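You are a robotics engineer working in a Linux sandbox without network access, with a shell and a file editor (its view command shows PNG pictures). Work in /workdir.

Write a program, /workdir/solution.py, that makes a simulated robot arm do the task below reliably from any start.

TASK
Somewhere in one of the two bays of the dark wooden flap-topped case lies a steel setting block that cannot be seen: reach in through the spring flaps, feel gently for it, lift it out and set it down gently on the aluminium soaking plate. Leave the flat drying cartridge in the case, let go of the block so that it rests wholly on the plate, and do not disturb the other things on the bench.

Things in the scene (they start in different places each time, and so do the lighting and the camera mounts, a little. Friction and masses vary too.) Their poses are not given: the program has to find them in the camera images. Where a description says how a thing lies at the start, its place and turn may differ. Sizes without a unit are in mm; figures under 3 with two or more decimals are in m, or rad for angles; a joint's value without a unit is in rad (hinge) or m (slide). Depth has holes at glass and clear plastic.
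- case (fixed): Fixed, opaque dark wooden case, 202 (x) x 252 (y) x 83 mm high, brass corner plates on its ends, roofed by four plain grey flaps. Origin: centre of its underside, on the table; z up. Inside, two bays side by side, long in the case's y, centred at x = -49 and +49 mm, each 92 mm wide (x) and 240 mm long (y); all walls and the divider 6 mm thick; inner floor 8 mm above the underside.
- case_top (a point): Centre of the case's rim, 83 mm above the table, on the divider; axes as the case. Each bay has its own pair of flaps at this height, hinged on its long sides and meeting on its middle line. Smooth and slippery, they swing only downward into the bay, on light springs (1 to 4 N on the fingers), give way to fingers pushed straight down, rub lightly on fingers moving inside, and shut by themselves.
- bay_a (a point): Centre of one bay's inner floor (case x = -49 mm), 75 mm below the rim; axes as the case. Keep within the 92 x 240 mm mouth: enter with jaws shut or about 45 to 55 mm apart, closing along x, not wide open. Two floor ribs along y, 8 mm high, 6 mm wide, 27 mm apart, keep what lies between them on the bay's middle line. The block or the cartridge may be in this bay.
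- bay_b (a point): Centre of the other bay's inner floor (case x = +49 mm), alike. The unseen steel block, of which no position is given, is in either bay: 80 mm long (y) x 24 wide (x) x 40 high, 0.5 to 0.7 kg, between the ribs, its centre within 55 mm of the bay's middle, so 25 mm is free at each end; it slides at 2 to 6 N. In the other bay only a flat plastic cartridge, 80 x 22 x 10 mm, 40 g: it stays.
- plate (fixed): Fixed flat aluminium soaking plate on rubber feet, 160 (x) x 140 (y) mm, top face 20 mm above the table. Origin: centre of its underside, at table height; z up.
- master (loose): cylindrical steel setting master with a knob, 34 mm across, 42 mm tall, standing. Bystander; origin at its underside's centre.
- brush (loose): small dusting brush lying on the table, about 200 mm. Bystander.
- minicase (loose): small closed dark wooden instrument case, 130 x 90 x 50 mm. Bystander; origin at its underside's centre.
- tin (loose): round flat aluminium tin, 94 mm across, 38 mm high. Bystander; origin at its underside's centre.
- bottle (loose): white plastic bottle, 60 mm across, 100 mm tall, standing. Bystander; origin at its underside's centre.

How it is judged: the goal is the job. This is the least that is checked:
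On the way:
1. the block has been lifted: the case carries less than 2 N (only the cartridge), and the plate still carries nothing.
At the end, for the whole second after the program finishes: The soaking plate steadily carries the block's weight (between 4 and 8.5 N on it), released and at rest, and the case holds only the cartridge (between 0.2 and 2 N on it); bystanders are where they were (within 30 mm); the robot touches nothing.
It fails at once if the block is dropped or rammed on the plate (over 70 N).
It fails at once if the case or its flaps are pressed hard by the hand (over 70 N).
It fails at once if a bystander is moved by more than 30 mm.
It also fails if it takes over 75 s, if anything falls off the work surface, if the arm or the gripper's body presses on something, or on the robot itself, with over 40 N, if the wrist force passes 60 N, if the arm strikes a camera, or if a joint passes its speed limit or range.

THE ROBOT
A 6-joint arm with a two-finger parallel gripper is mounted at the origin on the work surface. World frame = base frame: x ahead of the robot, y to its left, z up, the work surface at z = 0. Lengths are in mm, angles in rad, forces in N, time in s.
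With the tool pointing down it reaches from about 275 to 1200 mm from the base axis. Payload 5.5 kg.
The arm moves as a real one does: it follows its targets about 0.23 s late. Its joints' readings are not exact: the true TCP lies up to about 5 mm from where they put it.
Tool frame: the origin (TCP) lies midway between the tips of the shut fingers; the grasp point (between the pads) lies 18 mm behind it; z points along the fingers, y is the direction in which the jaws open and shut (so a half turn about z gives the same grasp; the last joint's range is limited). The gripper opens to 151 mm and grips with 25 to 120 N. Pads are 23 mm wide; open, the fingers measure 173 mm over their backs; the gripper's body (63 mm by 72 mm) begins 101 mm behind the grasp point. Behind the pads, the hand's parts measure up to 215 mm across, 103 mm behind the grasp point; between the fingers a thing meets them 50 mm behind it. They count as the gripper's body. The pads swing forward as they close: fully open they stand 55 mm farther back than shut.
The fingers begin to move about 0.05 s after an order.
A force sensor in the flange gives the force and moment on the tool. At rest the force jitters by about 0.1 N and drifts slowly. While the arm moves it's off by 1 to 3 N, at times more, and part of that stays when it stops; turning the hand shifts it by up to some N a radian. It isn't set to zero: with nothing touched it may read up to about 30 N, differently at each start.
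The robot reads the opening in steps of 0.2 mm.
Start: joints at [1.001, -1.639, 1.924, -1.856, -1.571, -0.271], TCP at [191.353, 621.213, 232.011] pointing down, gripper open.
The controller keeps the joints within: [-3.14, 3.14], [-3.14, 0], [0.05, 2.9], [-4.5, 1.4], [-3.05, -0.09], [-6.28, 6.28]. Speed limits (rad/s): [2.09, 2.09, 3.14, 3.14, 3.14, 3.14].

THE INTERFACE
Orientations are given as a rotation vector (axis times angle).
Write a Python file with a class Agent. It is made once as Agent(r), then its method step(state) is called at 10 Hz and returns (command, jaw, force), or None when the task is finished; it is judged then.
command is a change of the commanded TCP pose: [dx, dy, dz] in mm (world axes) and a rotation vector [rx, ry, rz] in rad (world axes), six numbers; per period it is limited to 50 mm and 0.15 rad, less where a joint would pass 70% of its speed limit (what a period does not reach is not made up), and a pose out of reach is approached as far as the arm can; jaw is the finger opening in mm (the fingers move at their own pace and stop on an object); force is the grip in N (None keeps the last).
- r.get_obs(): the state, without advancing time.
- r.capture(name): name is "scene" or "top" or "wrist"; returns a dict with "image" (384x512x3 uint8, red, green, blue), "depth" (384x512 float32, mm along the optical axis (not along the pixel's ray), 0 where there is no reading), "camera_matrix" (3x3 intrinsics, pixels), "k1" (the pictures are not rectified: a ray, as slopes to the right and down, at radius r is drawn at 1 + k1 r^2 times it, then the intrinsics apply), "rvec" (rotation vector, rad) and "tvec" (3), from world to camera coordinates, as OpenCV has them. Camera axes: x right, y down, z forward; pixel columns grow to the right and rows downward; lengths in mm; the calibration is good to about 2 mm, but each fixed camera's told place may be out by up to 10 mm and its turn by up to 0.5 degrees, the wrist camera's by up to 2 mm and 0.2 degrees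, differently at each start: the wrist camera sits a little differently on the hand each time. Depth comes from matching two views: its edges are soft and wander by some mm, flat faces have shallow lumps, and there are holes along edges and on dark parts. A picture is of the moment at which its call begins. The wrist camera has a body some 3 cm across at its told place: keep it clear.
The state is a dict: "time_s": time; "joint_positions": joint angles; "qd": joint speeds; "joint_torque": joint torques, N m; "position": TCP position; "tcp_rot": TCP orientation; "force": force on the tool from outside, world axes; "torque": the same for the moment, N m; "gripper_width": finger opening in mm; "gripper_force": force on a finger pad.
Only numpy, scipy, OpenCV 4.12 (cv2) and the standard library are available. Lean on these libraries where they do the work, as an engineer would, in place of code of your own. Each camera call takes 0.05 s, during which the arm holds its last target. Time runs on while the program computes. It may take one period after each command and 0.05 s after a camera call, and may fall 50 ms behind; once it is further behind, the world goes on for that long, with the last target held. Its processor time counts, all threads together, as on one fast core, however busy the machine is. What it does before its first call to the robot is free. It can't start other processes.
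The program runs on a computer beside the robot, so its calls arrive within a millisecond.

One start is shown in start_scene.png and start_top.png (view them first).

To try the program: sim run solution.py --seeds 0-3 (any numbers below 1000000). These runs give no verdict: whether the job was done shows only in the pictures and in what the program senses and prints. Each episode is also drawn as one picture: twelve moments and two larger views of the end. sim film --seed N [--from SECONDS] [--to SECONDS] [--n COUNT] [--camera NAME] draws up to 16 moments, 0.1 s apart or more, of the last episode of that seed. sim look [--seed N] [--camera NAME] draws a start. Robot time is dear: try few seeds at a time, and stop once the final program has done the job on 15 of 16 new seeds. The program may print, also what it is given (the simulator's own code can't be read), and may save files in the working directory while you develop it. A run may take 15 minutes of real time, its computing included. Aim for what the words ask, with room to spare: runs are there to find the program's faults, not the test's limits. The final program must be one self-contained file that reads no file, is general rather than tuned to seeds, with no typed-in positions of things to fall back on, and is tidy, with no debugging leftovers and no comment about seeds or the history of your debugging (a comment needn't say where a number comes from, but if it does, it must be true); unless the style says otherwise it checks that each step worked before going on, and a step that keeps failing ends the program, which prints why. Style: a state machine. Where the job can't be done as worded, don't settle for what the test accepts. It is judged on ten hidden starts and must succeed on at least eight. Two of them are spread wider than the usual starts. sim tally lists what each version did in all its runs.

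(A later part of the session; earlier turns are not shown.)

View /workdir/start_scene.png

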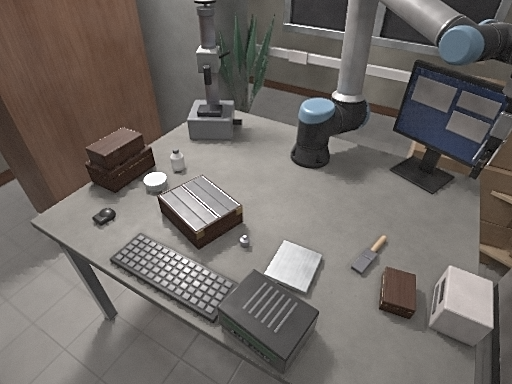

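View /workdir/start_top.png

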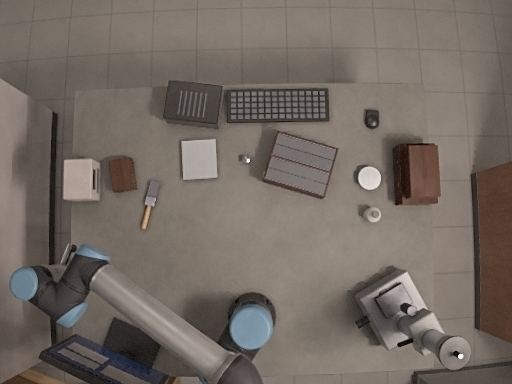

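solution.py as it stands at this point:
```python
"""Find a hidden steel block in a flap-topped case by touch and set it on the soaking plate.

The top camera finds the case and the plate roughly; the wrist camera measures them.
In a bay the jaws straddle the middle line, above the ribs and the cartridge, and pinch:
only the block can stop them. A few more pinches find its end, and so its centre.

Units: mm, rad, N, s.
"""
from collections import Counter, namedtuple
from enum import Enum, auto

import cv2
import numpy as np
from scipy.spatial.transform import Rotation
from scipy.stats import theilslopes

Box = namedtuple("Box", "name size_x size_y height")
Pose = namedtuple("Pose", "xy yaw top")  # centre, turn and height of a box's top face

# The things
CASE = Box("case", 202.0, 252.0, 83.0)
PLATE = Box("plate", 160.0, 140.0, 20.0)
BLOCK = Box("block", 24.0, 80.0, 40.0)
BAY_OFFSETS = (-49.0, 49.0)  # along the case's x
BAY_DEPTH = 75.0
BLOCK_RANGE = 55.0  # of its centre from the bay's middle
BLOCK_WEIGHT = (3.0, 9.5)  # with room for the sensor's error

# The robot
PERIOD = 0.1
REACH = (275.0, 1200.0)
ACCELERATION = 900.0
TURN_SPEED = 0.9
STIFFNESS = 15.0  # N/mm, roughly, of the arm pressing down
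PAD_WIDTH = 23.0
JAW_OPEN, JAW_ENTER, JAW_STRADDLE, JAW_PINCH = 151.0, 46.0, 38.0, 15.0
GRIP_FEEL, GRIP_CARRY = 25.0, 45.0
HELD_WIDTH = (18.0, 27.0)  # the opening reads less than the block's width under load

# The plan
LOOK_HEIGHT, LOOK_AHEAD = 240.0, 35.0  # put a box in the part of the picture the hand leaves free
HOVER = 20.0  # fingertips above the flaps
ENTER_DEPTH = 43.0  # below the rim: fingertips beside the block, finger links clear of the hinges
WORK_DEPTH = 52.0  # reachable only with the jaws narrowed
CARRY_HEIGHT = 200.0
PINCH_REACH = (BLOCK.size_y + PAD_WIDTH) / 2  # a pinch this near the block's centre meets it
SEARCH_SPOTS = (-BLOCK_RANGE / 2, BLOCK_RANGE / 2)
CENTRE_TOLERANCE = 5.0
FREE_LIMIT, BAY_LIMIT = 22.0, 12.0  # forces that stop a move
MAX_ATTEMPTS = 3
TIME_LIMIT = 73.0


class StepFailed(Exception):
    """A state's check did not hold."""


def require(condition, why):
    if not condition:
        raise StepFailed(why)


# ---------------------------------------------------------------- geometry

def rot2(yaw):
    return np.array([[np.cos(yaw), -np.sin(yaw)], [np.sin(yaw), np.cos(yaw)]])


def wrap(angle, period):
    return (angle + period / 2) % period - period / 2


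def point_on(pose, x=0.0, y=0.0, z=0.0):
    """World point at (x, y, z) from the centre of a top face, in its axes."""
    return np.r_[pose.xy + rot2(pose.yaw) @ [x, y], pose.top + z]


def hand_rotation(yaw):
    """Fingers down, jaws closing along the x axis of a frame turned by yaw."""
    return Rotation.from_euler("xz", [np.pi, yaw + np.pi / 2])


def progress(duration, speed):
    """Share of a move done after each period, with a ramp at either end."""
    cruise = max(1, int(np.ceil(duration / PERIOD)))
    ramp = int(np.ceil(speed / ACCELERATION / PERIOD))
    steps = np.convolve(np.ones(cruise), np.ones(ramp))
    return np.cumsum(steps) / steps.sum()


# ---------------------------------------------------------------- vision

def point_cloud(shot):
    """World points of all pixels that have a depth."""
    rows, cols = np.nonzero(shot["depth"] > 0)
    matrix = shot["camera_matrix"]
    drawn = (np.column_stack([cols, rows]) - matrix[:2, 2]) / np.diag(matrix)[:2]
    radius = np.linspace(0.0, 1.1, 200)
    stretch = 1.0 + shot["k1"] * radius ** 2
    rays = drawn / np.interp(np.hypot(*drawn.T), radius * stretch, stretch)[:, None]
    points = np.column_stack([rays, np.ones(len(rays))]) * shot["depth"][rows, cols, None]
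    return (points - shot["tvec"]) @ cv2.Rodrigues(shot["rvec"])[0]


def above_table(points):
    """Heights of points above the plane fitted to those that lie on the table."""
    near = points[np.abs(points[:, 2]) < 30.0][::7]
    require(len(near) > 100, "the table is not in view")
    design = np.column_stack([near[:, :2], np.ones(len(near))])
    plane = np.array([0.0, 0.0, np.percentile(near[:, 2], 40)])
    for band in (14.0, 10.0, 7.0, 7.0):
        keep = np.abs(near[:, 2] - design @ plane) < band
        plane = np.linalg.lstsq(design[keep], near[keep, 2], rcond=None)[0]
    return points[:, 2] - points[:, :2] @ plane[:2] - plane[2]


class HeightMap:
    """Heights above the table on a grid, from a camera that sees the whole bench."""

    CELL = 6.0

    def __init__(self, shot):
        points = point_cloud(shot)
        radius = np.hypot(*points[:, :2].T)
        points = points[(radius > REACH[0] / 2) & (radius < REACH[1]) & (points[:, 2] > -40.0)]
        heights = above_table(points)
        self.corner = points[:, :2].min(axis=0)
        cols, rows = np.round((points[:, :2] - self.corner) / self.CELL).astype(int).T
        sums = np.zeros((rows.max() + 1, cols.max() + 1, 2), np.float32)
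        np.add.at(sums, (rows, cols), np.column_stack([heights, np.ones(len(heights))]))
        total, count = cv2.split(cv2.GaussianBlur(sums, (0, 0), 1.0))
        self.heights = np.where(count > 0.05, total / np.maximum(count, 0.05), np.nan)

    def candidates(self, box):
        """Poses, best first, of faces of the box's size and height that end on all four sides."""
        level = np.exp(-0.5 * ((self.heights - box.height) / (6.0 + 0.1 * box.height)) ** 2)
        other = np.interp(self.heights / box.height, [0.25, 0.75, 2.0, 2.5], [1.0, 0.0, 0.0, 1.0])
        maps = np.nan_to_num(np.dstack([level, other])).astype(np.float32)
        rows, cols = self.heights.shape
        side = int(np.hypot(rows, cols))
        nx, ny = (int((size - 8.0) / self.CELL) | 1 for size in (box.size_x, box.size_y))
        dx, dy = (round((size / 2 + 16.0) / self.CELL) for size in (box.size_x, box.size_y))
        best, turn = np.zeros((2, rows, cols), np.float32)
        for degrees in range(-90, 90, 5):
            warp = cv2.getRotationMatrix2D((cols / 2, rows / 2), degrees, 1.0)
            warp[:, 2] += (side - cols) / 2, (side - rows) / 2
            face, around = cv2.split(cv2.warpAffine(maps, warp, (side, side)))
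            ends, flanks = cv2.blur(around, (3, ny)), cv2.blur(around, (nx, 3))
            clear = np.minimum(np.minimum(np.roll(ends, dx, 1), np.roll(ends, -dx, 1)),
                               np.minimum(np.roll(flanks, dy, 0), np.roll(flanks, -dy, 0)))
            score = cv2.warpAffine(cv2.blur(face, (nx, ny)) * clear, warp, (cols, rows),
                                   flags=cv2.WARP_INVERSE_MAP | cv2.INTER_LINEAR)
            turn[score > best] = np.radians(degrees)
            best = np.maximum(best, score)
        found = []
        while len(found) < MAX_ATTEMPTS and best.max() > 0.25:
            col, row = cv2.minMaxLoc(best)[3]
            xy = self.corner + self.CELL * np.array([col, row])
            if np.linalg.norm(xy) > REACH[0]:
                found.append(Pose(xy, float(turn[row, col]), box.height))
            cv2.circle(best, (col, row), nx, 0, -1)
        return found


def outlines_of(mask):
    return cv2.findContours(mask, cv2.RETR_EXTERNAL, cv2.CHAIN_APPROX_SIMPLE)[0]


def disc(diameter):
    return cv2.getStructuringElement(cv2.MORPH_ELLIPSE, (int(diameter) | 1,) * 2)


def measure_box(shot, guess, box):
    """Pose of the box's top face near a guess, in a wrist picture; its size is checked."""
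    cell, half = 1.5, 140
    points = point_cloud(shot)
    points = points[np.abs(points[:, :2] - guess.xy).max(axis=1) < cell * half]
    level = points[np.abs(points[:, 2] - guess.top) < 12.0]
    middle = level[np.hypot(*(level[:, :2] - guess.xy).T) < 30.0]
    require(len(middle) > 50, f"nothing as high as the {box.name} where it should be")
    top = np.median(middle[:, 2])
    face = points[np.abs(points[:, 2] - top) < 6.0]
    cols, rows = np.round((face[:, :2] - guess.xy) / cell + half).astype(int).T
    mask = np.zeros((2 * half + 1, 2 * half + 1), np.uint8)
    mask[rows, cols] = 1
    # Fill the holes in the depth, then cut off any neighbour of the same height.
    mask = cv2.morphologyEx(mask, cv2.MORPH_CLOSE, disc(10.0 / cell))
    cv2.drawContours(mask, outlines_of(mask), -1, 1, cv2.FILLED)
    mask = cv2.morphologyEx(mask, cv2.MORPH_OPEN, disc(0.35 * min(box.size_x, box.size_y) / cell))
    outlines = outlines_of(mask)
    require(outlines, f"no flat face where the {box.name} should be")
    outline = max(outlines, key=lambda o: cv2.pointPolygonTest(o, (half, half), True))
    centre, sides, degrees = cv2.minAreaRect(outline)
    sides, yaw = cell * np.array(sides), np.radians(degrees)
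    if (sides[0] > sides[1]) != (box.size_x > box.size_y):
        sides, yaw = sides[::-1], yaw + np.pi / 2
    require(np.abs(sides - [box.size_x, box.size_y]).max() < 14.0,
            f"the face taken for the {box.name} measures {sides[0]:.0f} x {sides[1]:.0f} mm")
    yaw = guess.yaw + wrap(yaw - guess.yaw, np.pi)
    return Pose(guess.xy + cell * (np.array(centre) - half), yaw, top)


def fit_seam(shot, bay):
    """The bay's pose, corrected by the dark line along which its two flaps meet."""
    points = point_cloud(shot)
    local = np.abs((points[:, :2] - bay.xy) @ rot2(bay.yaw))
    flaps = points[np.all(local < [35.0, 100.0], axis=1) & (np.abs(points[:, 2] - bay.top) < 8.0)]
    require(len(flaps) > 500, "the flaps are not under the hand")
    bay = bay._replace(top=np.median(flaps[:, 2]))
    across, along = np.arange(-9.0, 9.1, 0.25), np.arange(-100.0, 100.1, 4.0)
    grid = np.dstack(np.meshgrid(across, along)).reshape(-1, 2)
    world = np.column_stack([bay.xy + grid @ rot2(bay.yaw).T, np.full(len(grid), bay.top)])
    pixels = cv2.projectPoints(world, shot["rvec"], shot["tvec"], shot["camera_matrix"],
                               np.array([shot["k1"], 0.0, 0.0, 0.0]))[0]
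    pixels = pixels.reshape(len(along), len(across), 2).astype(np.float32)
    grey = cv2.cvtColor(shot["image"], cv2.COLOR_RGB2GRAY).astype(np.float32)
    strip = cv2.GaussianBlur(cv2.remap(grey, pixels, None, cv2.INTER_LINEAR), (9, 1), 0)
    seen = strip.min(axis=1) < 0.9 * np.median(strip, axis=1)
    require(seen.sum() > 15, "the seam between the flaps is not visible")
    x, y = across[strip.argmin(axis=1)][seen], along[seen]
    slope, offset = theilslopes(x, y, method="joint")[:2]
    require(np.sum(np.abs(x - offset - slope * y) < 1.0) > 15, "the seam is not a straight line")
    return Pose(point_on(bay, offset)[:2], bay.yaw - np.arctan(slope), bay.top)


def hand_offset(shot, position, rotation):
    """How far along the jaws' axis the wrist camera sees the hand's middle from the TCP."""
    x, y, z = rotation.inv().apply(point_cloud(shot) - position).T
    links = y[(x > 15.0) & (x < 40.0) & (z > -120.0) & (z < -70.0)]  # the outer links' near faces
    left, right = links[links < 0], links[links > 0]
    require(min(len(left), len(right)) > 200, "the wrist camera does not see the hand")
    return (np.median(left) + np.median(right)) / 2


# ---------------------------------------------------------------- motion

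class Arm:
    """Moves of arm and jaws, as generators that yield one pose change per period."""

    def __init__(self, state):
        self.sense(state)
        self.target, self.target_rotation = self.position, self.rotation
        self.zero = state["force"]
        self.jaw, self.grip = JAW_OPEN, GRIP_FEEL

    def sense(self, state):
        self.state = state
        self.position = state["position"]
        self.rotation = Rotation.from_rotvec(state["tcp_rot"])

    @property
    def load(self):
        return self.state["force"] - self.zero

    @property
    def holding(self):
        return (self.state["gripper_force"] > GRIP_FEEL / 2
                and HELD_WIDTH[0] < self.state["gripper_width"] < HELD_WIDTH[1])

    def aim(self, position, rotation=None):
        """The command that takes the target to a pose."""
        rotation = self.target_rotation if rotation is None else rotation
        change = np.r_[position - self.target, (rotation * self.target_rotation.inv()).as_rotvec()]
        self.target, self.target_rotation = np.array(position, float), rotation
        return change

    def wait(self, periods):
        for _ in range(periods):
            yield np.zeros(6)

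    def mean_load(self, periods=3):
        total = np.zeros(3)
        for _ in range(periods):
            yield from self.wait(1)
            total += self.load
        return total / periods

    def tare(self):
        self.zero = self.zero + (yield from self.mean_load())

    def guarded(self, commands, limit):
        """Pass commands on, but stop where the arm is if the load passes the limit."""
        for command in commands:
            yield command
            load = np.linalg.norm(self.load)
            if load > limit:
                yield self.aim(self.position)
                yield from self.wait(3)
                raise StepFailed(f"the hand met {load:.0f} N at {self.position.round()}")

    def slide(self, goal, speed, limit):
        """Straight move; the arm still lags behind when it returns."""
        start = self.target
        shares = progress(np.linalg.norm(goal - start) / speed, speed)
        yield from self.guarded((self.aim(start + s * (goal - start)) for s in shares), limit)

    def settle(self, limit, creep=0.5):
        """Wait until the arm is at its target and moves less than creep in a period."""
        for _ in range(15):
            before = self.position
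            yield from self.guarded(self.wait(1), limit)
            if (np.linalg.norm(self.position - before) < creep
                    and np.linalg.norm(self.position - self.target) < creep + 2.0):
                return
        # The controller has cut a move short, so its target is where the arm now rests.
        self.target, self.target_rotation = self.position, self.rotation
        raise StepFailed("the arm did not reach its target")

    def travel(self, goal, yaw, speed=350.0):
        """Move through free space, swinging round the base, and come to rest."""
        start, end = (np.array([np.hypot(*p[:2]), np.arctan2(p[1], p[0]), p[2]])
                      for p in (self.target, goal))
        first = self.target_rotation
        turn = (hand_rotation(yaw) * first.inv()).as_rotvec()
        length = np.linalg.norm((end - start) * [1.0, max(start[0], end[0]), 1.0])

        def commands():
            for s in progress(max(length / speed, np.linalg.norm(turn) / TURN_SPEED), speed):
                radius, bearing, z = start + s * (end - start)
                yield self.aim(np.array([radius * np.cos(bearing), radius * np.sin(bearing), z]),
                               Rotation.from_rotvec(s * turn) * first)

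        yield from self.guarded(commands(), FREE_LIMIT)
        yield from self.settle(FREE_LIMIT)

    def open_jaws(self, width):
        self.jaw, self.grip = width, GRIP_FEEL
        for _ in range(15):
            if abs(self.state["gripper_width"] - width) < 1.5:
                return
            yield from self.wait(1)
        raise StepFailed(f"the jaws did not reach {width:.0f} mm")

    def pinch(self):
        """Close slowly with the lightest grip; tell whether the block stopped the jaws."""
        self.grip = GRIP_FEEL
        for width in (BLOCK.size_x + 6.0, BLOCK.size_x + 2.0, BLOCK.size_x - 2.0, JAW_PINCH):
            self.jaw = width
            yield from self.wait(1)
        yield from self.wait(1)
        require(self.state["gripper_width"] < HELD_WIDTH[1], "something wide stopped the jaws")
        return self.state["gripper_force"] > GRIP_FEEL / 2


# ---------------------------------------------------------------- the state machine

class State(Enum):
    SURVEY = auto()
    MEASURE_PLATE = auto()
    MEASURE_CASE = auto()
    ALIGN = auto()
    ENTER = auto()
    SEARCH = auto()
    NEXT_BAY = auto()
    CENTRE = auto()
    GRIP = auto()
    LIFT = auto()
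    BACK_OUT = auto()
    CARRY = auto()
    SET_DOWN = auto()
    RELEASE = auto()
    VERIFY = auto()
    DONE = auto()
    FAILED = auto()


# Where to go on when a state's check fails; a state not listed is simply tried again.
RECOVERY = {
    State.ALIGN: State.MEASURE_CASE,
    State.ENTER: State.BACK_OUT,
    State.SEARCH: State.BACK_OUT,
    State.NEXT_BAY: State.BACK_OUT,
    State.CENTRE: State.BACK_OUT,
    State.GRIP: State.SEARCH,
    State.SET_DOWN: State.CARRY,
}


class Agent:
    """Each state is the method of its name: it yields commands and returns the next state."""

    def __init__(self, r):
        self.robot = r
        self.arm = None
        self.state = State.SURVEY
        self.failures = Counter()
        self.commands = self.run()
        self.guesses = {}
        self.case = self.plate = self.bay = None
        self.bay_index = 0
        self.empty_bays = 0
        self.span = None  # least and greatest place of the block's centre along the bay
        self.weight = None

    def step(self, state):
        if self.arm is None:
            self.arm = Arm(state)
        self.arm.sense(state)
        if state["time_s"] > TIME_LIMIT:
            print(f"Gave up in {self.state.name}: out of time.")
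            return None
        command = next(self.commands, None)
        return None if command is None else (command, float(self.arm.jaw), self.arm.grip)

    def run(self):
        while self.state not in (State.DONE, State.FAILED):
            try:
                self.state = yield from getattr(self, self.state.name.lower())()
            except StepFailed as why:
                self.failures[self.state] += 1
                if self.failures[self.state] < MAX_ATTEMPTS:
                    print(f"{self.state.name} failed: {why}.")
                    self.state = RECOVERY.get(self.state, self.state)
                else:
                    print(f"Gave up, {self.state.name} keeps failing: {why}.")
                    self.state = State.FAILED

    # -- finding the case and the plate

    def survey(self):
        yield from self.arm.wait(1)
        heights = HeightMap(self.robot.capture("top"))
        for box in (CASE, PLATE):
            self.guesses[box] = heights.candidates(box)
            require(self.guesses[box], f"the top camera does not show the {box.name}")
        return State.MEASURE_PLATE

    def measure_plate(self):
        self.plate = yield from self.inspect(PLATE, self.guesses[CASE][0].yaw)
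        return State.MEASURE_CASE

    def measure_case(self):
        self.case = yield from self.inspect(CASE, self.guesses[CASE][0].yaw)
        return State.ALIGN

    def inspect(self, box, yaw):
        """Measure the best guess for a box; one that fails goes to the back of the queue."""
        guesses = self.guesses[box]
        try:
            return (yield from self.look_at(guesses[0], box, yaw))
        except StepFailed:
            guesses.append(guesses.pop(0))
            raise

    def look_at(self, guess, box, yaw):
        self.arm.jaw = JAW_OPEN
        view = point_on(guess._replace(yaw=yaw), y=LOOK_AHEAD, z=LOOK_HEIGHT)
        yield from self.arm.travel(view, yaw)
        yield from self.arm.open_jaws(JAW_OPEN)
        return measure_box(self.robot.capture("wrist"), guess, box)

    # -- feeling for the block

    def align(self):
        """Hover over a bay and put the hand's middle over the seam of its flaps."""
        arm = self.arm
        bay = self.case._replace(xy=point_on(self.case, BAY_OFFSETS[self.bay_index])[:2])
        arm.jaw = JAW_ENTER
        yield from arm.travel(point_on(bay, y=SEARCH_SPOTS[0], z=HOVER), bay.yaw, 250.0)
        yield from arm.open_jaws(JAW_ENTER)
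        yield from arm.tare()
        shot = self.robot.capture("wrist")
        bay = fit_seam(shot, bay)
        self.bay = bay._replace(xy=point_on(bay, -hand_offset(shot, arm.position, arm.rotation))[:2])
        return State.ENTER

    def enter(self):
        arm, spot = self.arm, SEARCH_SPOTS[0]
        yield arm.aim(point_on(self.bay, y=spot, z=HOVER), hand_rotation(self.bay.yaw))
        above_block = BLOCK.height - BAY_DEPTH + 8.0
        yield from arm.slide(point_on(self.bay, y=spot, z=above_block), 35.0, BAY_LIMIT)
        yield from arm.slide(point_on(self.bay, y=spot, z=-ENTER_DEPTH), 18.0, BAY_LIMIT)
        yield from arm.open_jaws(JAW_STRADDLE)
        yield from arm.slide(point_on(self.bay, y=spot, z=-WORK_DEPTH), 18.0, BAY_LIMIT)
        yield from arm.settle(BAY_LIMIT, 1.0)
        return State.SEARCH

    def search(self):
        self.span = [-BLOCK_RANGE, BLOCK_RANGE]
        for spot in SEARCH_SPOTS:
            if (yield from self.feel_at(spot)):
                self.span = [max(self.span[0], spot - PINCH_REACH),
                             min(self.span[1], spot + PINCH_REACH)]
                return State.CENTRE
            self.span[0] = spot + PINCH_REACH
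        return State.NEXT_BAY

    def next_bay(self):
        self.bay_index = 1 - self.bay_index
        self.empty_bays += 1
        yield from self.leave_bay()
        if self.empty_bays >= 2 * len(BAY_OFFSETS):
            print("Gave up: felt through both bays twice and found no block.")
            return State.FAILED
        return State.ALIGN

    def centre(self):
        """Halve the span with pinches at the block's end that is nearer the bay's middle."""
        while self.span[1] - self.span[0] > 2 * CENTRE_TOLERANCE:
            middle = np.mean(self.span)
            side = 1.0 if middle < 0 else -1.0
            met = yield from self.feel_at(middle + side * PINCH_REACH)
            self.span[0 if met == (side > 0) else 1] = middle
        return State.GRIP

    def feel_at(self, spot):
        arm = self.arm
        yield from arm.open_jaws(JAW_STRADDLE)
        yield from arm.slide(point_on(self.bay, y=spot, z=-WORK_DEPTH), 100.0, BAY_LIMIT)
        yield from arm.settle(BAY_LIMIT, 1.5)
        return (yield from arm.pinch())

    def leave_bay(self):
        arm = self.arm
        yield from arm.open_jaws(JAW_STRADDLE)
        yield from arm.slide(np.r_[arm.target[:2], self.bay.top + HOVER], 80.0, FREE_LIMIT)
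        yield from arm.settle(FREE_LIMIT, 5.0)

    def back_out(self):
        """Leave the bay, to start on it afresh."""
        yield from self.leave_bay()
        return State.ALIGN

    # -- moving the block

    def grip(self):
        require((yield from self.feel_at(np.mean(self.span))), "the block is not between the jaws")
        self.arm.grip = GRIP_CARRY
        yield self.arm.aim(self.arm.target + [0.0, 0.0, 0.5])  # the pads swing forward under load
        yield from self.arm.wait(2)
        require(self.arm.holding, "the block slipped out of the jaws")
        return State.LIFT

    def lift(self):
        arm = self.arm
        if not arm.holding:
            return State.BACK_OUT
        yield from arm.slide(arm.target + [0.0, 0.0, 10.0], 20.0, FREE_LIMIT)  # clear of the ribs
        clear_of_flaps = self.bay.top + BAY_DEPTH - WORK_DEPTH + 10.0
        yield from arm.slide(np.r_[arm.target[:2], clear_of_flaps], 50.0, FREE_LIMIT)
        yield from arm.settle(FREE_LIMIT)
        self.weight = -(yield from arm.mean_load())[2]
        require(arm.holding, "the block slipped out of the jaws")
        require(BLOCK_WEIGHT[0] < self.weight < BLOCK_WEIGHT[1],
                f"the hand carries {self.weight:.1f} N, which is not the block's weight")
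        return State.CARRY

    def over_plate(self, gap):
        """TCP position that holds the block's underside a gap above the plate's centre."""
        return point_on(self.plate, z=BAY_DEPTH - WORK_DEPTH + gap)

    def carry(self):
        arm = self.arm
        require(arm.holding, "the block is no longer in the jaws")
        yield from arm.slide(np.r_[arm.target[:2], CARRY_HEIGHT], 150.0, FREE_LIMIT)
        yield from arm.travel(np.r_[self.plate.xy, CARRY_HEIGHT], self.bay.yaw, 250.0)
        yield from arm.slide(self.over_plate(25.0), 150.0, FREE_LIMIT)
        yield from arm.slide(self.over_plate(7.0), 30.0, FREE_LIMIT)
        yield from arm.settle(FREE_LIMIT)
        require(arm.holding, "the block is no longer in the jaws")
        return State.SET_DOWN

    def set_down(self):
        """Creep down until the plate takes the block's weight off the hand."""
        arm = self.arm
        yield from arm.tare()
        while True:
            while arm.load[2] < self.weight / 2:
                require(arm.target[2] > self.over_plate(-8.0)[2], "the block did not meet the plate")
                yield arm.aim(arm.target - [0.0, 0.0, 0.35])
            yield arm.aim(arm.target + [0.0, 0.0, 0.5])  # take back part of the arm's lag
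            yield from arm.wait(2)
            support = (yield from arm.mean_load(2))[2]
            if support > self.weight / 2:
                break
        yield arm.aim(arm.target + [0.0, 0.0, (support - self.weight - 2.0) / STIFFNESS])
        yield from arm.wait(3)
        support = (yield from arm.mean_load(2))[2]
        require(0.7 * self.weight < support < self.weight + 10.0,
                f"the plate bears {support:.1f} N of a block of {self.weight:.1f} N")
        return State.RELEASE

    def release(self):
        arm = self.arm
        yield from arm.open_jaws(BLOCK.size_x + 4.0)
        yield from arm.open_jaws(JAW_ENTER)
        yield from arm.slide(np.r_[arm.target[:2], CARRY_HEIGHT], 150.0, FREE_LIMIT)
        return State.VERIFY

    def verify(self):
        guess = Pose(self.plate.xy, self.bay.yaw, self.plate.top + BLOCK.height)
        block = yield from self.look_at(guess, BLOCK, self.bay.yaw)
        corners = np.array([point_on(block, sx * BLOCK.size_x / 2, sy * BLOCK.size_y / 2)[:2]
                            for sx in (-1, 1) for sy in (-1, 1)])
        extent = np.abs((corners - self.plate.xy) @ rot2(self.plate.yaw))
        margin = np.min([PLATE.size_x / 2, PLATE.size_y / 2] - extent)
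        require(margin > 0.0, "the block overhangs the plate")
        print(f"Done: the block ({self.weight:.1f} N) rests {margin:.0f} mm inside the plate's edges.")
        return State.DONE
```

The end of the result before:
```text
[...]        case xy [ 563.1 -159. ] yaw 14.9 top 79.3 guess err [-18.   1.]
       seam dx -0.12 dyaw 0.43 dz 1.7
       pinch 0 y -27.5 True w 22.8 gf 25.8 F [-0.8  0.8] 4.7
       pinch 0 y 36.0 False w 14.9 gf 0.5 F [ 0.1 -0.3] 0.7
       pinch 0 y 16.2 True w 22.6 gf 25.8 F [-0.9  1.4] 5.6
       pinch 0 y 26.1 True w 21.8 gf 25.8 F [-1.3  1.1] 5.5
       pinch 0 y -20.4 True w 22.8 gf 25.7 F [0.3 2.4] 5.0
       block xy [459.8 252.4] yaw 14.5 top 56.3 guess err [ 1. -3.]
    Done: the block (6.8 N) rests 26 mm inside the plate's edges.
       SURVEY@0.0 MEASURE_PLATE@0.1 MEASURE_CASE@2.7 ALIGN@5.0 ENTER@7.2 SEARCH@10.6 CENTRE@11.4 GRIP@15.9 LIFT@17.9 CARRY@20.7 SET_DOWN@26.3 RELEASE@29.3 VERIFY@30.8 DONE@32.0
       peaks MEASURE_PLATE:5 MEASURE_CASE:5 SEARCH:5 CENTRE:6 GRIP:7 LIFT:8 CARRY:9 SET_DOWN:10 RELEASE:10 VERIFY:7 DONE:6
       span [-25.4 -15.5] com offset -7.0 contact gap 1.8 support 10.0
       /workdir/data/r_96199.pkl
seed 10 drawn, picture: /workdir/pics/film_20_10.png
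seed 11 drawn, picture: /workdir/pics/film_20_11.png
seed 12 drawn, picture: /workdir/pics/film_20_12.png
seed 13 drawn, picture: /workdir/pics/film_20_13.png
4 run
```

```bash
cd /workdir; sed -i 's/self.over_plate(7.0), 30.0/self.over_plate(8.0), 30.0/' solution.py; cat solution.py devtail.py - > fault.py <<'E'

_A2=Agent
class Agent(_A2):
    def once(s,st):
        require(s.failures[st]>0,'injected')
    def survey(s):
        n=yield from super().survey(); g=s.guesses[PLATE]; g.insert(0,g.pop()); return n
    def enter(s):
        n=yield from super().enter(); s.once(State.ENTER); return n
    def grip(s):
        n=yield from super().grip(); s.once(State.GRIP); return n
    def lift(s):
        n=yield from super().lift(); s.once(State.LIFT); return n
    def set_down(s):
        n=yield from super().set_down(); s.once(State.SET_DOWN); return n
E
sim run fault.py --seeds 12; sed -n '/^class Arm/,$p' solution.py; awk 'length>100' solution.py
```

```text
seed 12: ran (61.59 s, 0.24 s of it while the program computed)
  peaks (forces smoothed over 0.04 s; joint_speed as a share of its limit): {'wrist_N': 11.96, 'joint_speed': 0.27}
  printed:
    MEASURE_PLATE failed: the face taken for the plate measures 323 x 138 mm.
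       plate xy [533.7 286.9] yaw -7.1 top 18.2 guess err [ -8. -11.]
       case xy [ 584.2 -122.3] yaw 12.2 top 80.8 guess err [-12.   0.]
       seam dx 2.00 dyaw 0.00 dz 1.0
    ENTER failed: injected.
       seam dx 2.00 dyaw 0.00 dz 0.9
       pinch 0 y -27.5 True w 22.6 gf 25.9 F [-0.6  1.4] 5.6
       pinch 0 y 36.0 False w 14.9 gf 0.5 F [0.1 0. ] 0.2
       pinch 0 y 16.2 False w 14.9 gf 0.5 F [-0.2  0.7] 0.1
       pinch 0 y 6.4 False w 14.9 gf 0.5 F [-0.1  0.1] 0.6
       pinch 0 y -50.1 True w 22.6 gf 25.8 F [-0.4  2.8] 5.7
    GRIP failed: injected.
       pinch 0 y -27.5 True w 22.6 gf 25.9 F [-1.1  0.2] 4.5
       pinch 0 y 36.0 False w 14.9 gf 0.5 F [-0.1 -0.2] 0.5
       pinch 0 y 16.2 False w 14.9 gf 0.5 F [0.1 0.3] -0.1
       pinch 0 y 6.4 False w 14.9 gf 0.5 F [0.1 0.4] 0.3
       pinch 0 y -50.1 True w 22.6 gf 25.8 F [0.3 2.3] 5.3
    LIFT failed: injected.
    SET_DOWN failed: injected.
       block xy [532.2 281.8] yaw 13.1 top 58.0 guess err [-1. -5.]
    Done: the block (5.2 N) rests 23 mm inside the plate's edges.
       SURVEY@0.0 MEASURE_PLATE@0.1 MEASURE_CASE@8.1 ALIGN@10.4 ENTER@12.5 BACK_OUT@16.0 ALIGN@17.2 ENTER@18.1 SEARCH@21.5 CENTRE@22.3 GRIP@26.8 SEARCH@28.9 CENTRE@30.4 GRIP@34.9 LIFT@37.0 CARRY@41.2 SET_DOWN@46.7 CARRY@50.2 SET_DOWN@54.0 RELEASE@57.5 VERIFY@59.0 DONE@60.2
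       peaks SEARCH:6 CENTRE:6 GRIP:7 LIFT:6 CARRY:8 SET_DOWN:10 RELEASE:8 VERIFY:7 DONE:4
       span [-55.  -45.1] com offset -6.5 contact gap 1.1 support 7.5
       /workdir/data/r_6233.pkl
seed 12 drawn, picture: /workdir/pics/film_21_12.png
1 run
class Arm:
    """Moves of arm and jaws, as generators that yield one pose change per period."""

    def __init__(self, state):
        self.sense(state)
        self.target, self.target_rotation = self.position, self.rotation
        self.zero = state["force"]
        self.jaw, self.grip = JAW_OPEN, GRIP_FEEL

    def sense(self, state):
        self.state = state
        self.position = state["position"]
        self.rotation = Rotation.from_rotvec(state["tcp_rot"])

    @property
    def load(self):
        return self.state["force"] - self.zero

    @property
    def holding(self):
        return (self.state["gripper_force"] > GRIP_FEEL / 2
                and HELD_WIDTH[0] < self.state["gripper_width"] < HELD_WIDTH[1])

    def aim(self, position, rotation=None):
        """The command that takes the target to a pose."""
        rotation = self.target_rotation if rotation is None else rotation
        change = np.r_[position - self.target, (rotation * self.target_rotation.inv()).as_rotvec()]
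        self.target, self.target_rotation = np.array(position, float), rotation
        return change

    def wait(self, periods):
        for _ in range(periods):
            yield np.zeros(6)

    def mean_load(self, periods=3):
        total = np.zeros(3)
        for _ in range(periods):
            yield from self.wait(1)
            total += self.load
        return total / periods

    def tare(self):
        self.zero = self.zero + (yield from self.mean_load())

    def guarded(self, commands, limit):
        """Pass commands on, but stop where the arm is if the load passes the limit."""
        for command in commands:
            yield command
            load = np.linalg.norm(self.load)
            if load > limit:
                yield self.aim(self.position)
                yield from self.wait(3)
                raise StepFailed(f"the hand met {load:.0f} N at {self.position.round()}")

    def slide(self, goal, speed, limit):
        """Straight move; the arm still lags behind when it returns."""
        start = self.target
        shares = progress(np.linalg.norm(goal - start) / speed, speed)
        yield from self.guarded((self.aim(start + s * (goal - start)) for s in shares), limit)

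    def settle(self, limit, creep=0.5):
        """Wait until the arm is at its target and moves less than creep in a period."""
        for _ in range(15):
            before = self.position
            yield from self.guarded(self.wait(1), limit)
            if (np.linalg.norm(self.position - before) < creep
                    and np.linalg.norm(self.position - self.target) < creep + 2.0):
                return
        # The controller has cut a move short, so its target is where the arm now rests.
        self.target, self.target_rotation = self.position, self.rotation
        raise StepFailed("the arm did not reach its target")

    def travel(self, goal, yaw, speed=350.0):
        """Move through free space, swinging round the base, and come to rest."""
        start, end = (np.array([np.hypot(*p[:2]), np.arctan2(p[1], p[0]), p[2]])
                      for p in (self.target, goal))
        first = self.target_rotation
        turn = (hand_rotation(yaw) * first.inv()).as_rotvec()
        length = np.linalg.norm((end - start) * [1.0, max(start[0], end[0]), 1.0])

        def commands():
            for s in progress(max(length / speed, np.linalg.norm(turn) / TURN_SPEED), speed):
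                radius, bearing, z = start + s * (end - start)
                yield self.aim(np.array([radius * np.cos(bearing), radius * np.sin(bearing), z]),
                               Rotation.from_rotvec(s * turn) * first)

        yield from self.guarded(commands(), FREE_LIMIT)
        yield from self.settle(FREE_LIMIT)

    def open_jaws(self, width):
        self.jaw, self.grip = width, GRIP_FEEL
        for _ in range(15):
            if abs(self.state["gripper_width"] - width) < 1.5:
                return
            yield from self.wait(1)
        raise StepFailed(f"the jaws did not reach {width:.0f} mm")

    def pinch(self):
        """Close slowly with the lightest grip; tell whether the block stopped the jaws."""
        self.grip = GRIP_FEEL
        for width in (BLOCK.size_x + 6.0, BLOCK.size_x + 2.0, BLOCK.size_x - 2.0, JAW_PINCH):
            self.jaw = width
            yield from self.wait(1)
        yield from self.wait(1)
        require(self.state["gripper_width"] < HELD_WIDTH[1], "something wide stopped the jaws")
        return self.state["gripper_force"] > GRIP_FEEL / 2


# ---------------------------------------------------------------- the state machine

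class State(Enum):
    SURVEY = auto()
    MEASURE_PLATE = auto()
    MEASURE_CASE = auto()
    ALIGN = auto()
    ENTER = auto()
    SEARCH = auto()
    NEXT_BAY = auto()
    CENTRE = auto()
    GRIP = auto()
    LIFT = auto()
    BACK_OUT = auto()
    CARRY = auto()
    SET_DOWN = auto()
    RELEASE = auto()
    VERIFY = auto()
    DONE = auto()
    FAILED = auto()


# Where to go on when a state's check fails; a state not listed is simply tried again.
RECOVERY = {
    State.ALIGN: State.MEASURE_CASE,
    State.ENTER: State.BACK_OUT,
    State.SEARCH: State.BACK_OUT,
    State.NEXT_BAY: State.BACK_OUT,
    State.CENTRE: State.BACK_OUT,
    State.GRIP: State.SEARCH,
    State.SET_DOWN: State.CARRY,
}


class Agent:
    """Each state is the method of its name: it yields commands and returns the next state."""

    def __init__(self, r):
        self.robot = r
        self.arm = None
        self.state = State.SURVEY
        self.failures = Counter()
        self.commands = self.run()
        self.guesses = {}
        self.case = self.plate = self.bay = None
        self.bay_index = 0
        self.empty_bays = 0
        self.span = None  # least and greatest place of the block's centre along the bay
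        self.weight = None

    def step(self, state):
        if self.arm is None:
            self.arm = Arm(state)
        self.arm.sense(state)
        if state["time_s"] > TIME_LIMIT:
            print(f"Gave up in {self.state.name}: out of time.")
            return None
        command = next(self.commands, None)
        return None if command is None else (command, float(self.arm.jaw), self.arm.grip)

    def run(self):
        while self.state not in (State.DONE, State.FAILED):
            try:
                self.state = yield from getattr(self, self.state.name.lower())()
            except StepFailed as why:
                self.failures[self.state] += 1
                if self.failures[self.state] < MAX_ATTEMPTS:
                    print(f"{self.state.name} failed: {why}.")
                    self.state = RECOVERY.get(self.state, self.state)
                else:
                    print(f"Gave up, {self.state.name} keeps failing: {why}.")
                    self.state = State.FAILED

    # -- finding the case and the plate

    def survey(self):
        yield from self.arm.wait(1)
        heights = HeightMap(self.robot.capture("top"))
        for box in (CASE, PLATE):
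            self.guesses[box] = heights.candidates(box)
            require(self.guesses[box], f"the top camera does not show the {box.name}")
        return State.MEASURE_PLATE

    def measure_plate(self):
        self.plate = yield from self.inspect(PLATE, self.guesses[CASE][0].yaw)
        return State.MEASURE_CASE

    def measure_case(self):
        self.case = yield from self.inspect(CASE, self.guesses[CASE][0].yaw)
        return State.ALIGN

    def inspect(self, box, yaw):
        """Measure the best guess for a box; one that fails goes to the back of the queue."""
        guesses = self.guesses[box]
        try:
            return (yield from self.look_at(guesses[0], box, yaw))
        except StepFailed:
            guesses.append(guesses.pop(0))
            raise

    def look_at(self, guess, box, yaw):
        self.arm.jaw = JAW_OPEN
        view = point_on(guess._replace(yaw=yaw), y=LOOK_AHEAD, z=LOOK_HEIGHT)
        yield from self.arm.travel(view, yaw)
        yield from self.arm.open_jaws(JAW_OPEN)
        return measure_box(self.robot.capture("wrist"), guess, box)

    # -- feeling for the block

    def align(self):
        """Hover over a bay and put the hand's middle over the seam of its flaps."""
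        arm = self.arm
        bay = self.case._replace(xy=point_on(self.case, BAY_OFFSETS[self.bay_index])[:2])
        arm.jaw = JAW_ENTER
        yield from arm.travel(point_on(bay, y=SEARCH_SPOTS[0], z=HOVER), bay.yaw, 250.0)
        yield from arm.open_jaws(JAW_ENTER)
        yield from arm.tare()
        shot = self.robot.capture("wrist")
        bay = fit_seam(shot, bay)
        self.bay = bay._replace(xy=point_on(bay, -hand_offset(shot, arm.position, arm.rotation))[:2])
        return State.ENTER

    def enter(self):
        arm, spot = self.arm, SEARCH_SPOTS[0]
        yield arm.aim(point_on(self.bay, y=spot, z=HOVER), hand_rotation(self.bay.yaw))
        above_block = BLOCK.height - BAY_DEPTH + 8.0
        yield from arm.slide(point_on(self.bay, y=spot, z=above_block), 35.0, BAY_LIMIT)
        yield from arm.slide(point_on(self.bay, y=spot, z=-ENTER_DEPTH), 18.0, BAY_LIMIT)
        yield from arm.open_jaws(JAW_STRADDLE)
        yield from arm.slide(point_on(self.bay, y=spot, z=-WORK_DEPTH), 18.0, BAY_LIMIT)
        yield from arm.settle(BAY_LIMIT, 1.0)
        return State.SEARCH

    def search(self):
        self.span = [-BLOCK_RANGE, BLOCK_RANGE]
        for spot in SEARCH_SPOTS:
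            if (yield from self.feel_at(spot)):
                self.span = [max(self.span[0], spot - PINCH_REACH),
                             min(self.span[1], spot + PINCH_REACH)]
                return State.CENTRE
            self.span[0] = spot + PINCH_REACH
        return State.NEXT_BAY

    def next_bay(self):
        self.bay_index = 1 - self.bay_index
        self.empty_bays += 1
        yield from self.leave_bay()
        if self.empty_bays >= 2 * len(BAY_OFFSETS):
            print("Gave up: felt through both bays twice and found no block.")
            return State.FAILED
        return State.ALIGN

    def centre(self):
        """Halve the span with pinches at the block's end that is nearer the bay's middle."""
        while self.span[1] - self.span[0] > 2 * CENTRE_TOLERANCE:
            middle = np.mean(self.span)
            side = 1.0 if middle < 0 else -1.0
            met = yield from self.feel_at(middle + side * PINCH_REACH)
            self.span[0 if met == (side > 0) else 1] = middle
        return State.GRIP

    def feel_at(self, spot):
        arm = self.arm
        yield from arm.open_jaws(JAW_STRADDLE)
        yield from arm.slide(point_on(self.bay, y=spot, z=-WORK_DEPTH), 100.0, BAY_LIMIT)
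        yield from arm.settle(BAY_LIMIT, 1.5)
        return (yield from arm.pinch())

    def leave_bay(self):
        arm = self.arm
        yield from arm.open_jaws(JAW_STRADDLE)
        yield from arm.slide(np.r_[arm.target[:2], self.bay.top + HOVER], 80.0, FREE_LIMIT)
        yield from arm.settle(FREE_LIMIT, 5.0)

    def back_out(self):
        """Leave the bay, to start on it afresh."""
        yield from self.leave_bay()
        return State.ALIGN

    # -- moving the block

    def grip(self):
        require((yield from self.feel_at(np.mean(self.span))), "the block is not between the jaws")
        self.arm.grip = GRIP_CARRY
        yield self.arm.aim(self.arm.target + [0.0, 0.0, 0.5])  # the pads swing forward under load
        yield from self.arm.wait(2)
        require(self.arm.holding, "the block slipped out of the jaws")
        return State.LIFT

    def lift(self):
        arm = self.arm
        if not arm.holding:
            return State.BACK_OUT
        yield from arm.slide(arm.target + [0.0, 0.0, 10.0], 20.0, FREE_LIMIT)  # clear of the ribs
        clear_of_flaps = self.bay.top + BAY_DEPTH - WORK_DEPTH + 10.0
        yield from arm.slide(np.r_[arm.target[:2], clear_of_flaps], 50.0, FREE_LIMIT)
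        yield from arm.settle(FREE_LIMIT)
        self.weight = -(yield from arm.mean_load())[2]
        require(arm.holding, "the block slipped out of the jaws")
        require(BLOCK_WEIGHT[0] < self.weight < BLOCK_WEIGHT[1],
                f"the hand carries {self.weight:.1f} N, which is not the block's weight")
        return State.CARRY

    def over_plate(self, gap):
        """TCP position that holds the block's underside a gap above the plate's centre."""
        return point_on(self.plate, z=BAY_DEPTH - WORK_DEPTH + gap)

    def carry(self):
        arm = self.arm
        require(arm.holding, "the block is no longer in the jaws")
        yield from arm.slide(np.r_[arm.target[:2], CARRY_HEIGHT], 150.0, FREE_LIMIT)
        yield from arm.travel(np.r_[self.plate.xy, CARRY_HEIGHT], self.bay.yaw, 250.0)
        yield from arm.slide(self.over_plate(25.0), 150.0, FREE_LIMIT)
        yield from arm.slide(self.over_plate(8.0), 30.0, FREE_LIMIT)
        yield from arm.settle(FREE_LIMIT)
        require(arm.holding, "the block is no longer in the jaws")
        return State.SET_DOWN

    def set_down(self):
        """Creep down until the plate takes the block's weight off the hand."""
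        arm = self.arm
        yield from arm.tare()
        while True:
            while arm.load[2] < self.weight / 2:
                require(arm.target[2] > self.over_plate(-8.0)[2], "the block did not meet the plate")
                yield arm.aim(arm.target - [0.0, 0.0, 0.35])
            yield arm.aim(arm.target + [0.0, 0.0, 0.5])  # take back part of the arm's lag
            yield from arm.wait(2)
            support = (yield from arm.mean_load(2))[2]
            if support > self.weight / 2:
                break
        yield arm.aim(arm.target + [0.0, 0.0, (support - self.weight - 2.0) / STIFFNESS])
        yield from arm.wait(3)
        support = (yield from arm.mean_load(2))[2]
        require(0.7 * self.weight < support < self.weight + 10.0,
                f"the plate bears {support:.1f} N of a block of {self.weight:.1f} N")
        return State.RELEASE

    def release(self):
        arm = self.arm
        yield from arm.open_jaws(BLOCK.size_x + 4.0)
        yield from arm.open_jaws(JAW_ENTER)
        yield from arm.slide(np.r_[arm.target[:2], CARRY_HEIGHT], 150.0, FREE_LIMIT)
        return State.VERIFY

    def verify(self):
        guess = Pose(self.plate.xy, self.bay.yaw, self.plate.top + BLOCK.height)
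        block = yield from self.look_at(guess, BLOCK, self.bay.yaw)
        corners = np.array([point_on(block, sx * BLOCK.size_x / 2, sy * BLOCK.size_y / 2)[:2]
                            for sx in (-1, 1) for sy in (-1, 1)])
        extent = np.abs((corners - self.plate.xy) @ rot2(self.plate.yaw))
        margin = np.min([PLATE.size_x / 2, PLATE.size_y / 2] - extent)
        require(margin > 0.0, "the block overhangs the plate")
        print(f"Done: the block ({self.weight:.1f} N) rests {margin:.0f} mm inside the plate's edges.")
        return State.DONE
        self.bay = bay._replace(xy=point_on(bay, -hand_offset(shot, arm.position, arm.rotation))[:2])
                require(arm.target[2] > self.over_plate(-8.0)[2], "the block did not meet the plate")
        print(f"Done: the block ({self.weight:.1f} N) rests {margin:.0f} mm inside the plate's edges.")
```

```bash
cd /workdir; python3 - <<'E'
s=open('solution.py').read()
def rep(a,b):
    global s
    assert s.count(a)==1,a
    s=s.replace(a,b)
rep("        self.bay = bay._replace(xy=point_on(bay, -hand_offset(shot, arm.position, arm.rotation))[:2])\n",
"        offset = hand_offset(shot, arm.position, arm.rotation)\n        self.bay = bay._replace(xy=point_on(bay, -offset)[:2])\n")
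rep("        yield from arm.tare()\n        while True:","        lowest = self.over_plate(-8.0)[2]\n        yield from arm.tare()\n        while True:")
rep("arm.target[2] > self.over_plate(-8.0)[2],","arm.target[2] > lowest,")
rep('''rests {margin:.0f} mm inside the plate's edges.")''','''is on the plate, {margin:.0f} mm to spare.")''')
rep("    while len(found) < MAX_ATTEMPTS","    while len(found) < MAX_ATTEMPTS")
open('solution.py','w').write(s)
E
awk 'length>100' solution.py; sim run solution.py --seeds 100-107
```

```text
seed 100: ran (34.96 s, 0.31 s of it while the program computed)
  peaks (forces smoothed over 0.04 s; joint_speed as a share of its limit): {'wrist_N': 10.63, 'joint_speed': 0.26}
  printed:
    Done: the block (5.7 N) is on the plate, 27 mm to spare.
seed 101: ran (43.57 s, 0.17 s of it while the program computed)
  peaks (forces smoothed over 0.04 s; joint_speed as a share of its limit): {'wrist_N': 12.33, 'joint_speed': 0.31}
  printed:
    Done: the block (6.8 N) is on the plate, 27 mm to spare.
seed 102: ran (46.61 s, 0.41 s of it while the program computed)
  peaks (forces smoothed over 0.04 s; joint_speed as a share of its limit): {'wrist_N': 9.14, 'joint_speed': 0.3}
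  printed:
    Done: the block (7.2 N) is on the plate, 29 mm to spare.
seed 103: ran (36.75 s, 0.2 s of it while the program computed)
  peaks (forces smoothed over 0.04 s; joint_speed as a share of its limit): {'wrist_N': 11.81, 'joint_speed': 0.29}
  printed:
    Done: the block (6.0 N) is on the plate, 27 mm to spare.
seed 104: ran (33.87 s, 0.22 s of it while the program computed)
  peaks (forces smoothed over 0.04 s; joint_speed as a share of its limit): {'wrist_N': 13.87, 'joint_speed': 0.29}
  printed:
    Done: the block (6.6 N) is on the plate, 24 mm to spare.
seed 105: ran (43.12 s, 0.22 s of it while the program computed)
  peaks (forces smoothed over 0.04 s; joint_speed as a share of its limit): {'wrist_N': 12.6, 'joint_speed': 0.27}
  printed:
    Done: the block (6.5 N) is on the plate, 29 mm to spare.
seed 106: ran (43.89 s, 0.19 s of it while the program computed)
  peaks (forces smoothed over 0.04 s; joint_speed as a share of its limit): {'wrist_N': 10.98, 'joint_speed': 0.23}
  printed:
    Done: the block (6.8 N) is on the plate, 28 mm to spare.
seed 107: ran (36.53 s, 0.38 s of it while the program computed)
  peaks (forces smoothed over 0.04 s; joint_speed as a share of its limit): {'wrist_N': 11.92, 'joint_speed': 0.28}
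  printed:
    Done: the block (7.3 N) is on the plate, 27 mm to spare.
seed 100 drawn, picture: /workdir/pics/film_29_100.png
seed 101 drawn, picture: /workdir/pics/film_29_101.png
seed 102 drawn, picture: /workdir/pics/film_29_102.png
seed 103 drawn, picture: /workdir/pics/film_29_103.png
seed 104 drawn, picture: /workdir/pics/film_29_104.png
seed 105 drawn, picture: /workdir/pics/film_29_105.png
seed 106 drawn, picture: /workdir/pics/film_29_106.png
seed 107 drawn, picture: /workdir/pics/film_29_107.png
8 run
```

```bash
cd /workdir; sim run solution.py --seeds 700108-700115 | grep -v drawn; python3 -c "
import cv2,glob,numpy as np
fs=sorted(glob.glob('pics/film_*_10[0-7].png'))+sorted(glob.glob('pics/film_*_7001*.png')); print(len(fs))
ims=[cv2.resize(cv2.imread(f)[675:],(660,248),interpolation=cv2.INTER_AREA) for f in fs]; ims+=[ims[0]*0]*2
cv2.imwrite('m.png',np.vstack([np.hstack(ims[i:i+3]) for i in range(0,18,3)]))"; sim tally
```

View /workdir/m.png

```text
seed 700108: ran (46.29 s, 0.29 s of it while the program computed)
  peaks (forces smoothed over 0.04 s; joint_speed as a share of its limit): {'wrist_N': 9.73, 'joint_speed': 0.27}
  printed:
    Done: the block (5.9 N) is on the plate, 27 mm to spare.
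seed 700109: ran (35.88 s, 0.23 s of it while the program computed)
  peaks (forces smoothed over 0.04 s; joint_speed as a share of its limit): {'wrist_N': 10.36, 'joint_speed': 0.25}
  printed:
    Done: the block (6.2 N) is on the plate, 26 mm to spare.
seed 700110: ran (44.12 s, 0.22 s of it while the program computed)
  peaks (forces smoothed over 0.04 s; joint_speed as a share of its limit): {'wrist_N': 10.07, 'joint_speed': 0.26}
  printed:
    Done: the block (6.7 N) is on the plate, 29 mm to spare.
seed 700111: ran (42.42 s, 0.42 s of it while the program computed)
  peaks (forces smoothed over 0.04 s; joint_speed as a share of its limit): {'wrist_N': 10.78, 'joint_speed': 0.27}
  printed:
    Done: the block (5.8 N) is on the plate, 25 mm to spare.
seed 700112: ran (33.92 s, 0.27 s of it while the program computed)
  peaks (forces smoothed over 0.04 s; joint_speed as a share of its limit): {'wrist_N': 12.26, 'joint_speed': 0.29}
  printed:
    Done: the block (6.5 N) is on the plate, 28 mm to spare.
seed 700113: ran (35.8 s, 0.25 s of it while the program computed)
  peaks (forces smoothed over 0.04 s; joint_speed as a share of its limit): {'wrist_N': 13.09, 'joint_speed': 0.27}
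  printed:
    Done: the block (6.6 N) is on the plate, 26 mm to spare.
seed 700114: ran (39.13 s, 0.28 s of it while the program computed)
  peaks (forces smoothed over 0.04 s; joint_speed as a share of its limit): {'wrist_N': 10.32, 'joint_speed': 0.24}
  printed:
    Done: the block (5.7 N) is on the plate, 26 mm to spare.
seed 700115: ran (36.68 s, 0.42 s of it while the program computed)
  peaks (forces smoothed over 0.04 s; joint_speed as a share of its limit): {'wrist_N': 10.38, 'joint_speed': 0.29}
  printed:
    Done: the block (6.3 N) is on the plate, 24 mm to spare.
8 run
16
version 1, probe0.py: 8 runs, on seeds 0-7; peak wrist force 0 N, highest fall 0 mm
version 2, probe1.py: 4 runs, on seeds 0-3; peak wrist force 1 N, highest fall 0 mm
version 3, probe2.py: 1 runs, on seeds 0; peak wrist force 28 N, highest fall 0 mm
version 4, dev.py: 3 runs, on seeds 0-2; peak wrist force 11 N, highest fall 0 mm
version 5, dev.py: 4 runs, on seeds 10-13; peak wrist force 12 N, highest fall 0 mm
version 6, fault.py: 1 runs, on seeds 12; peak wrist force 12 N, highest fall 0 mm
version 7, solution.py as it stands: 16 runs, on seeds 100-107,700108-700115; peak wrist force 14 N, highest fall 0 mm
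```

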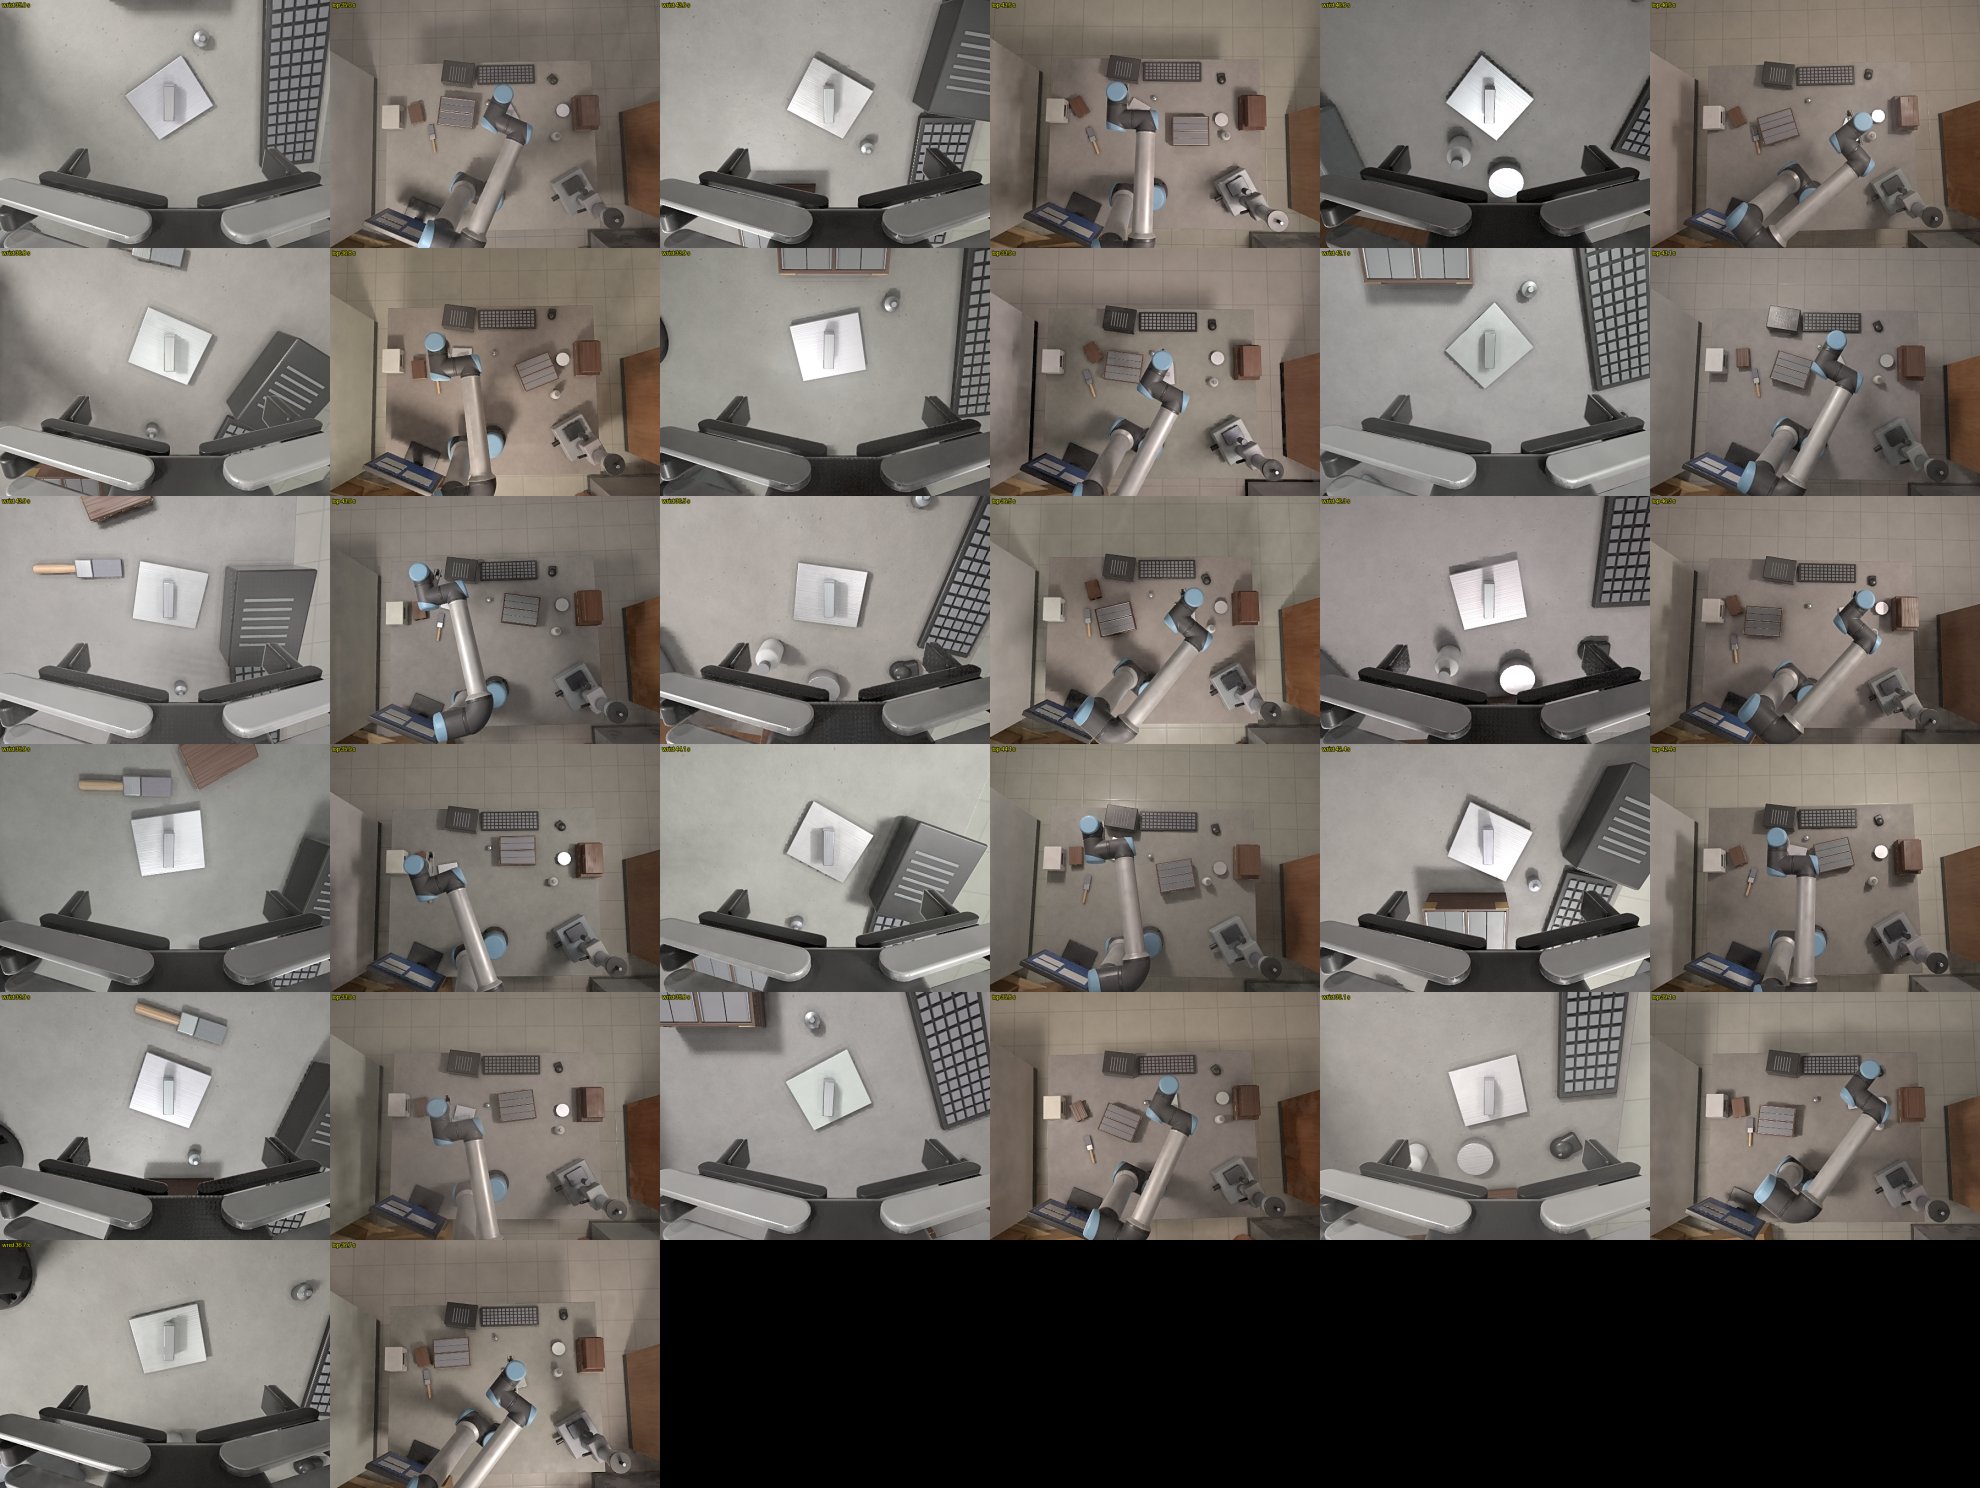

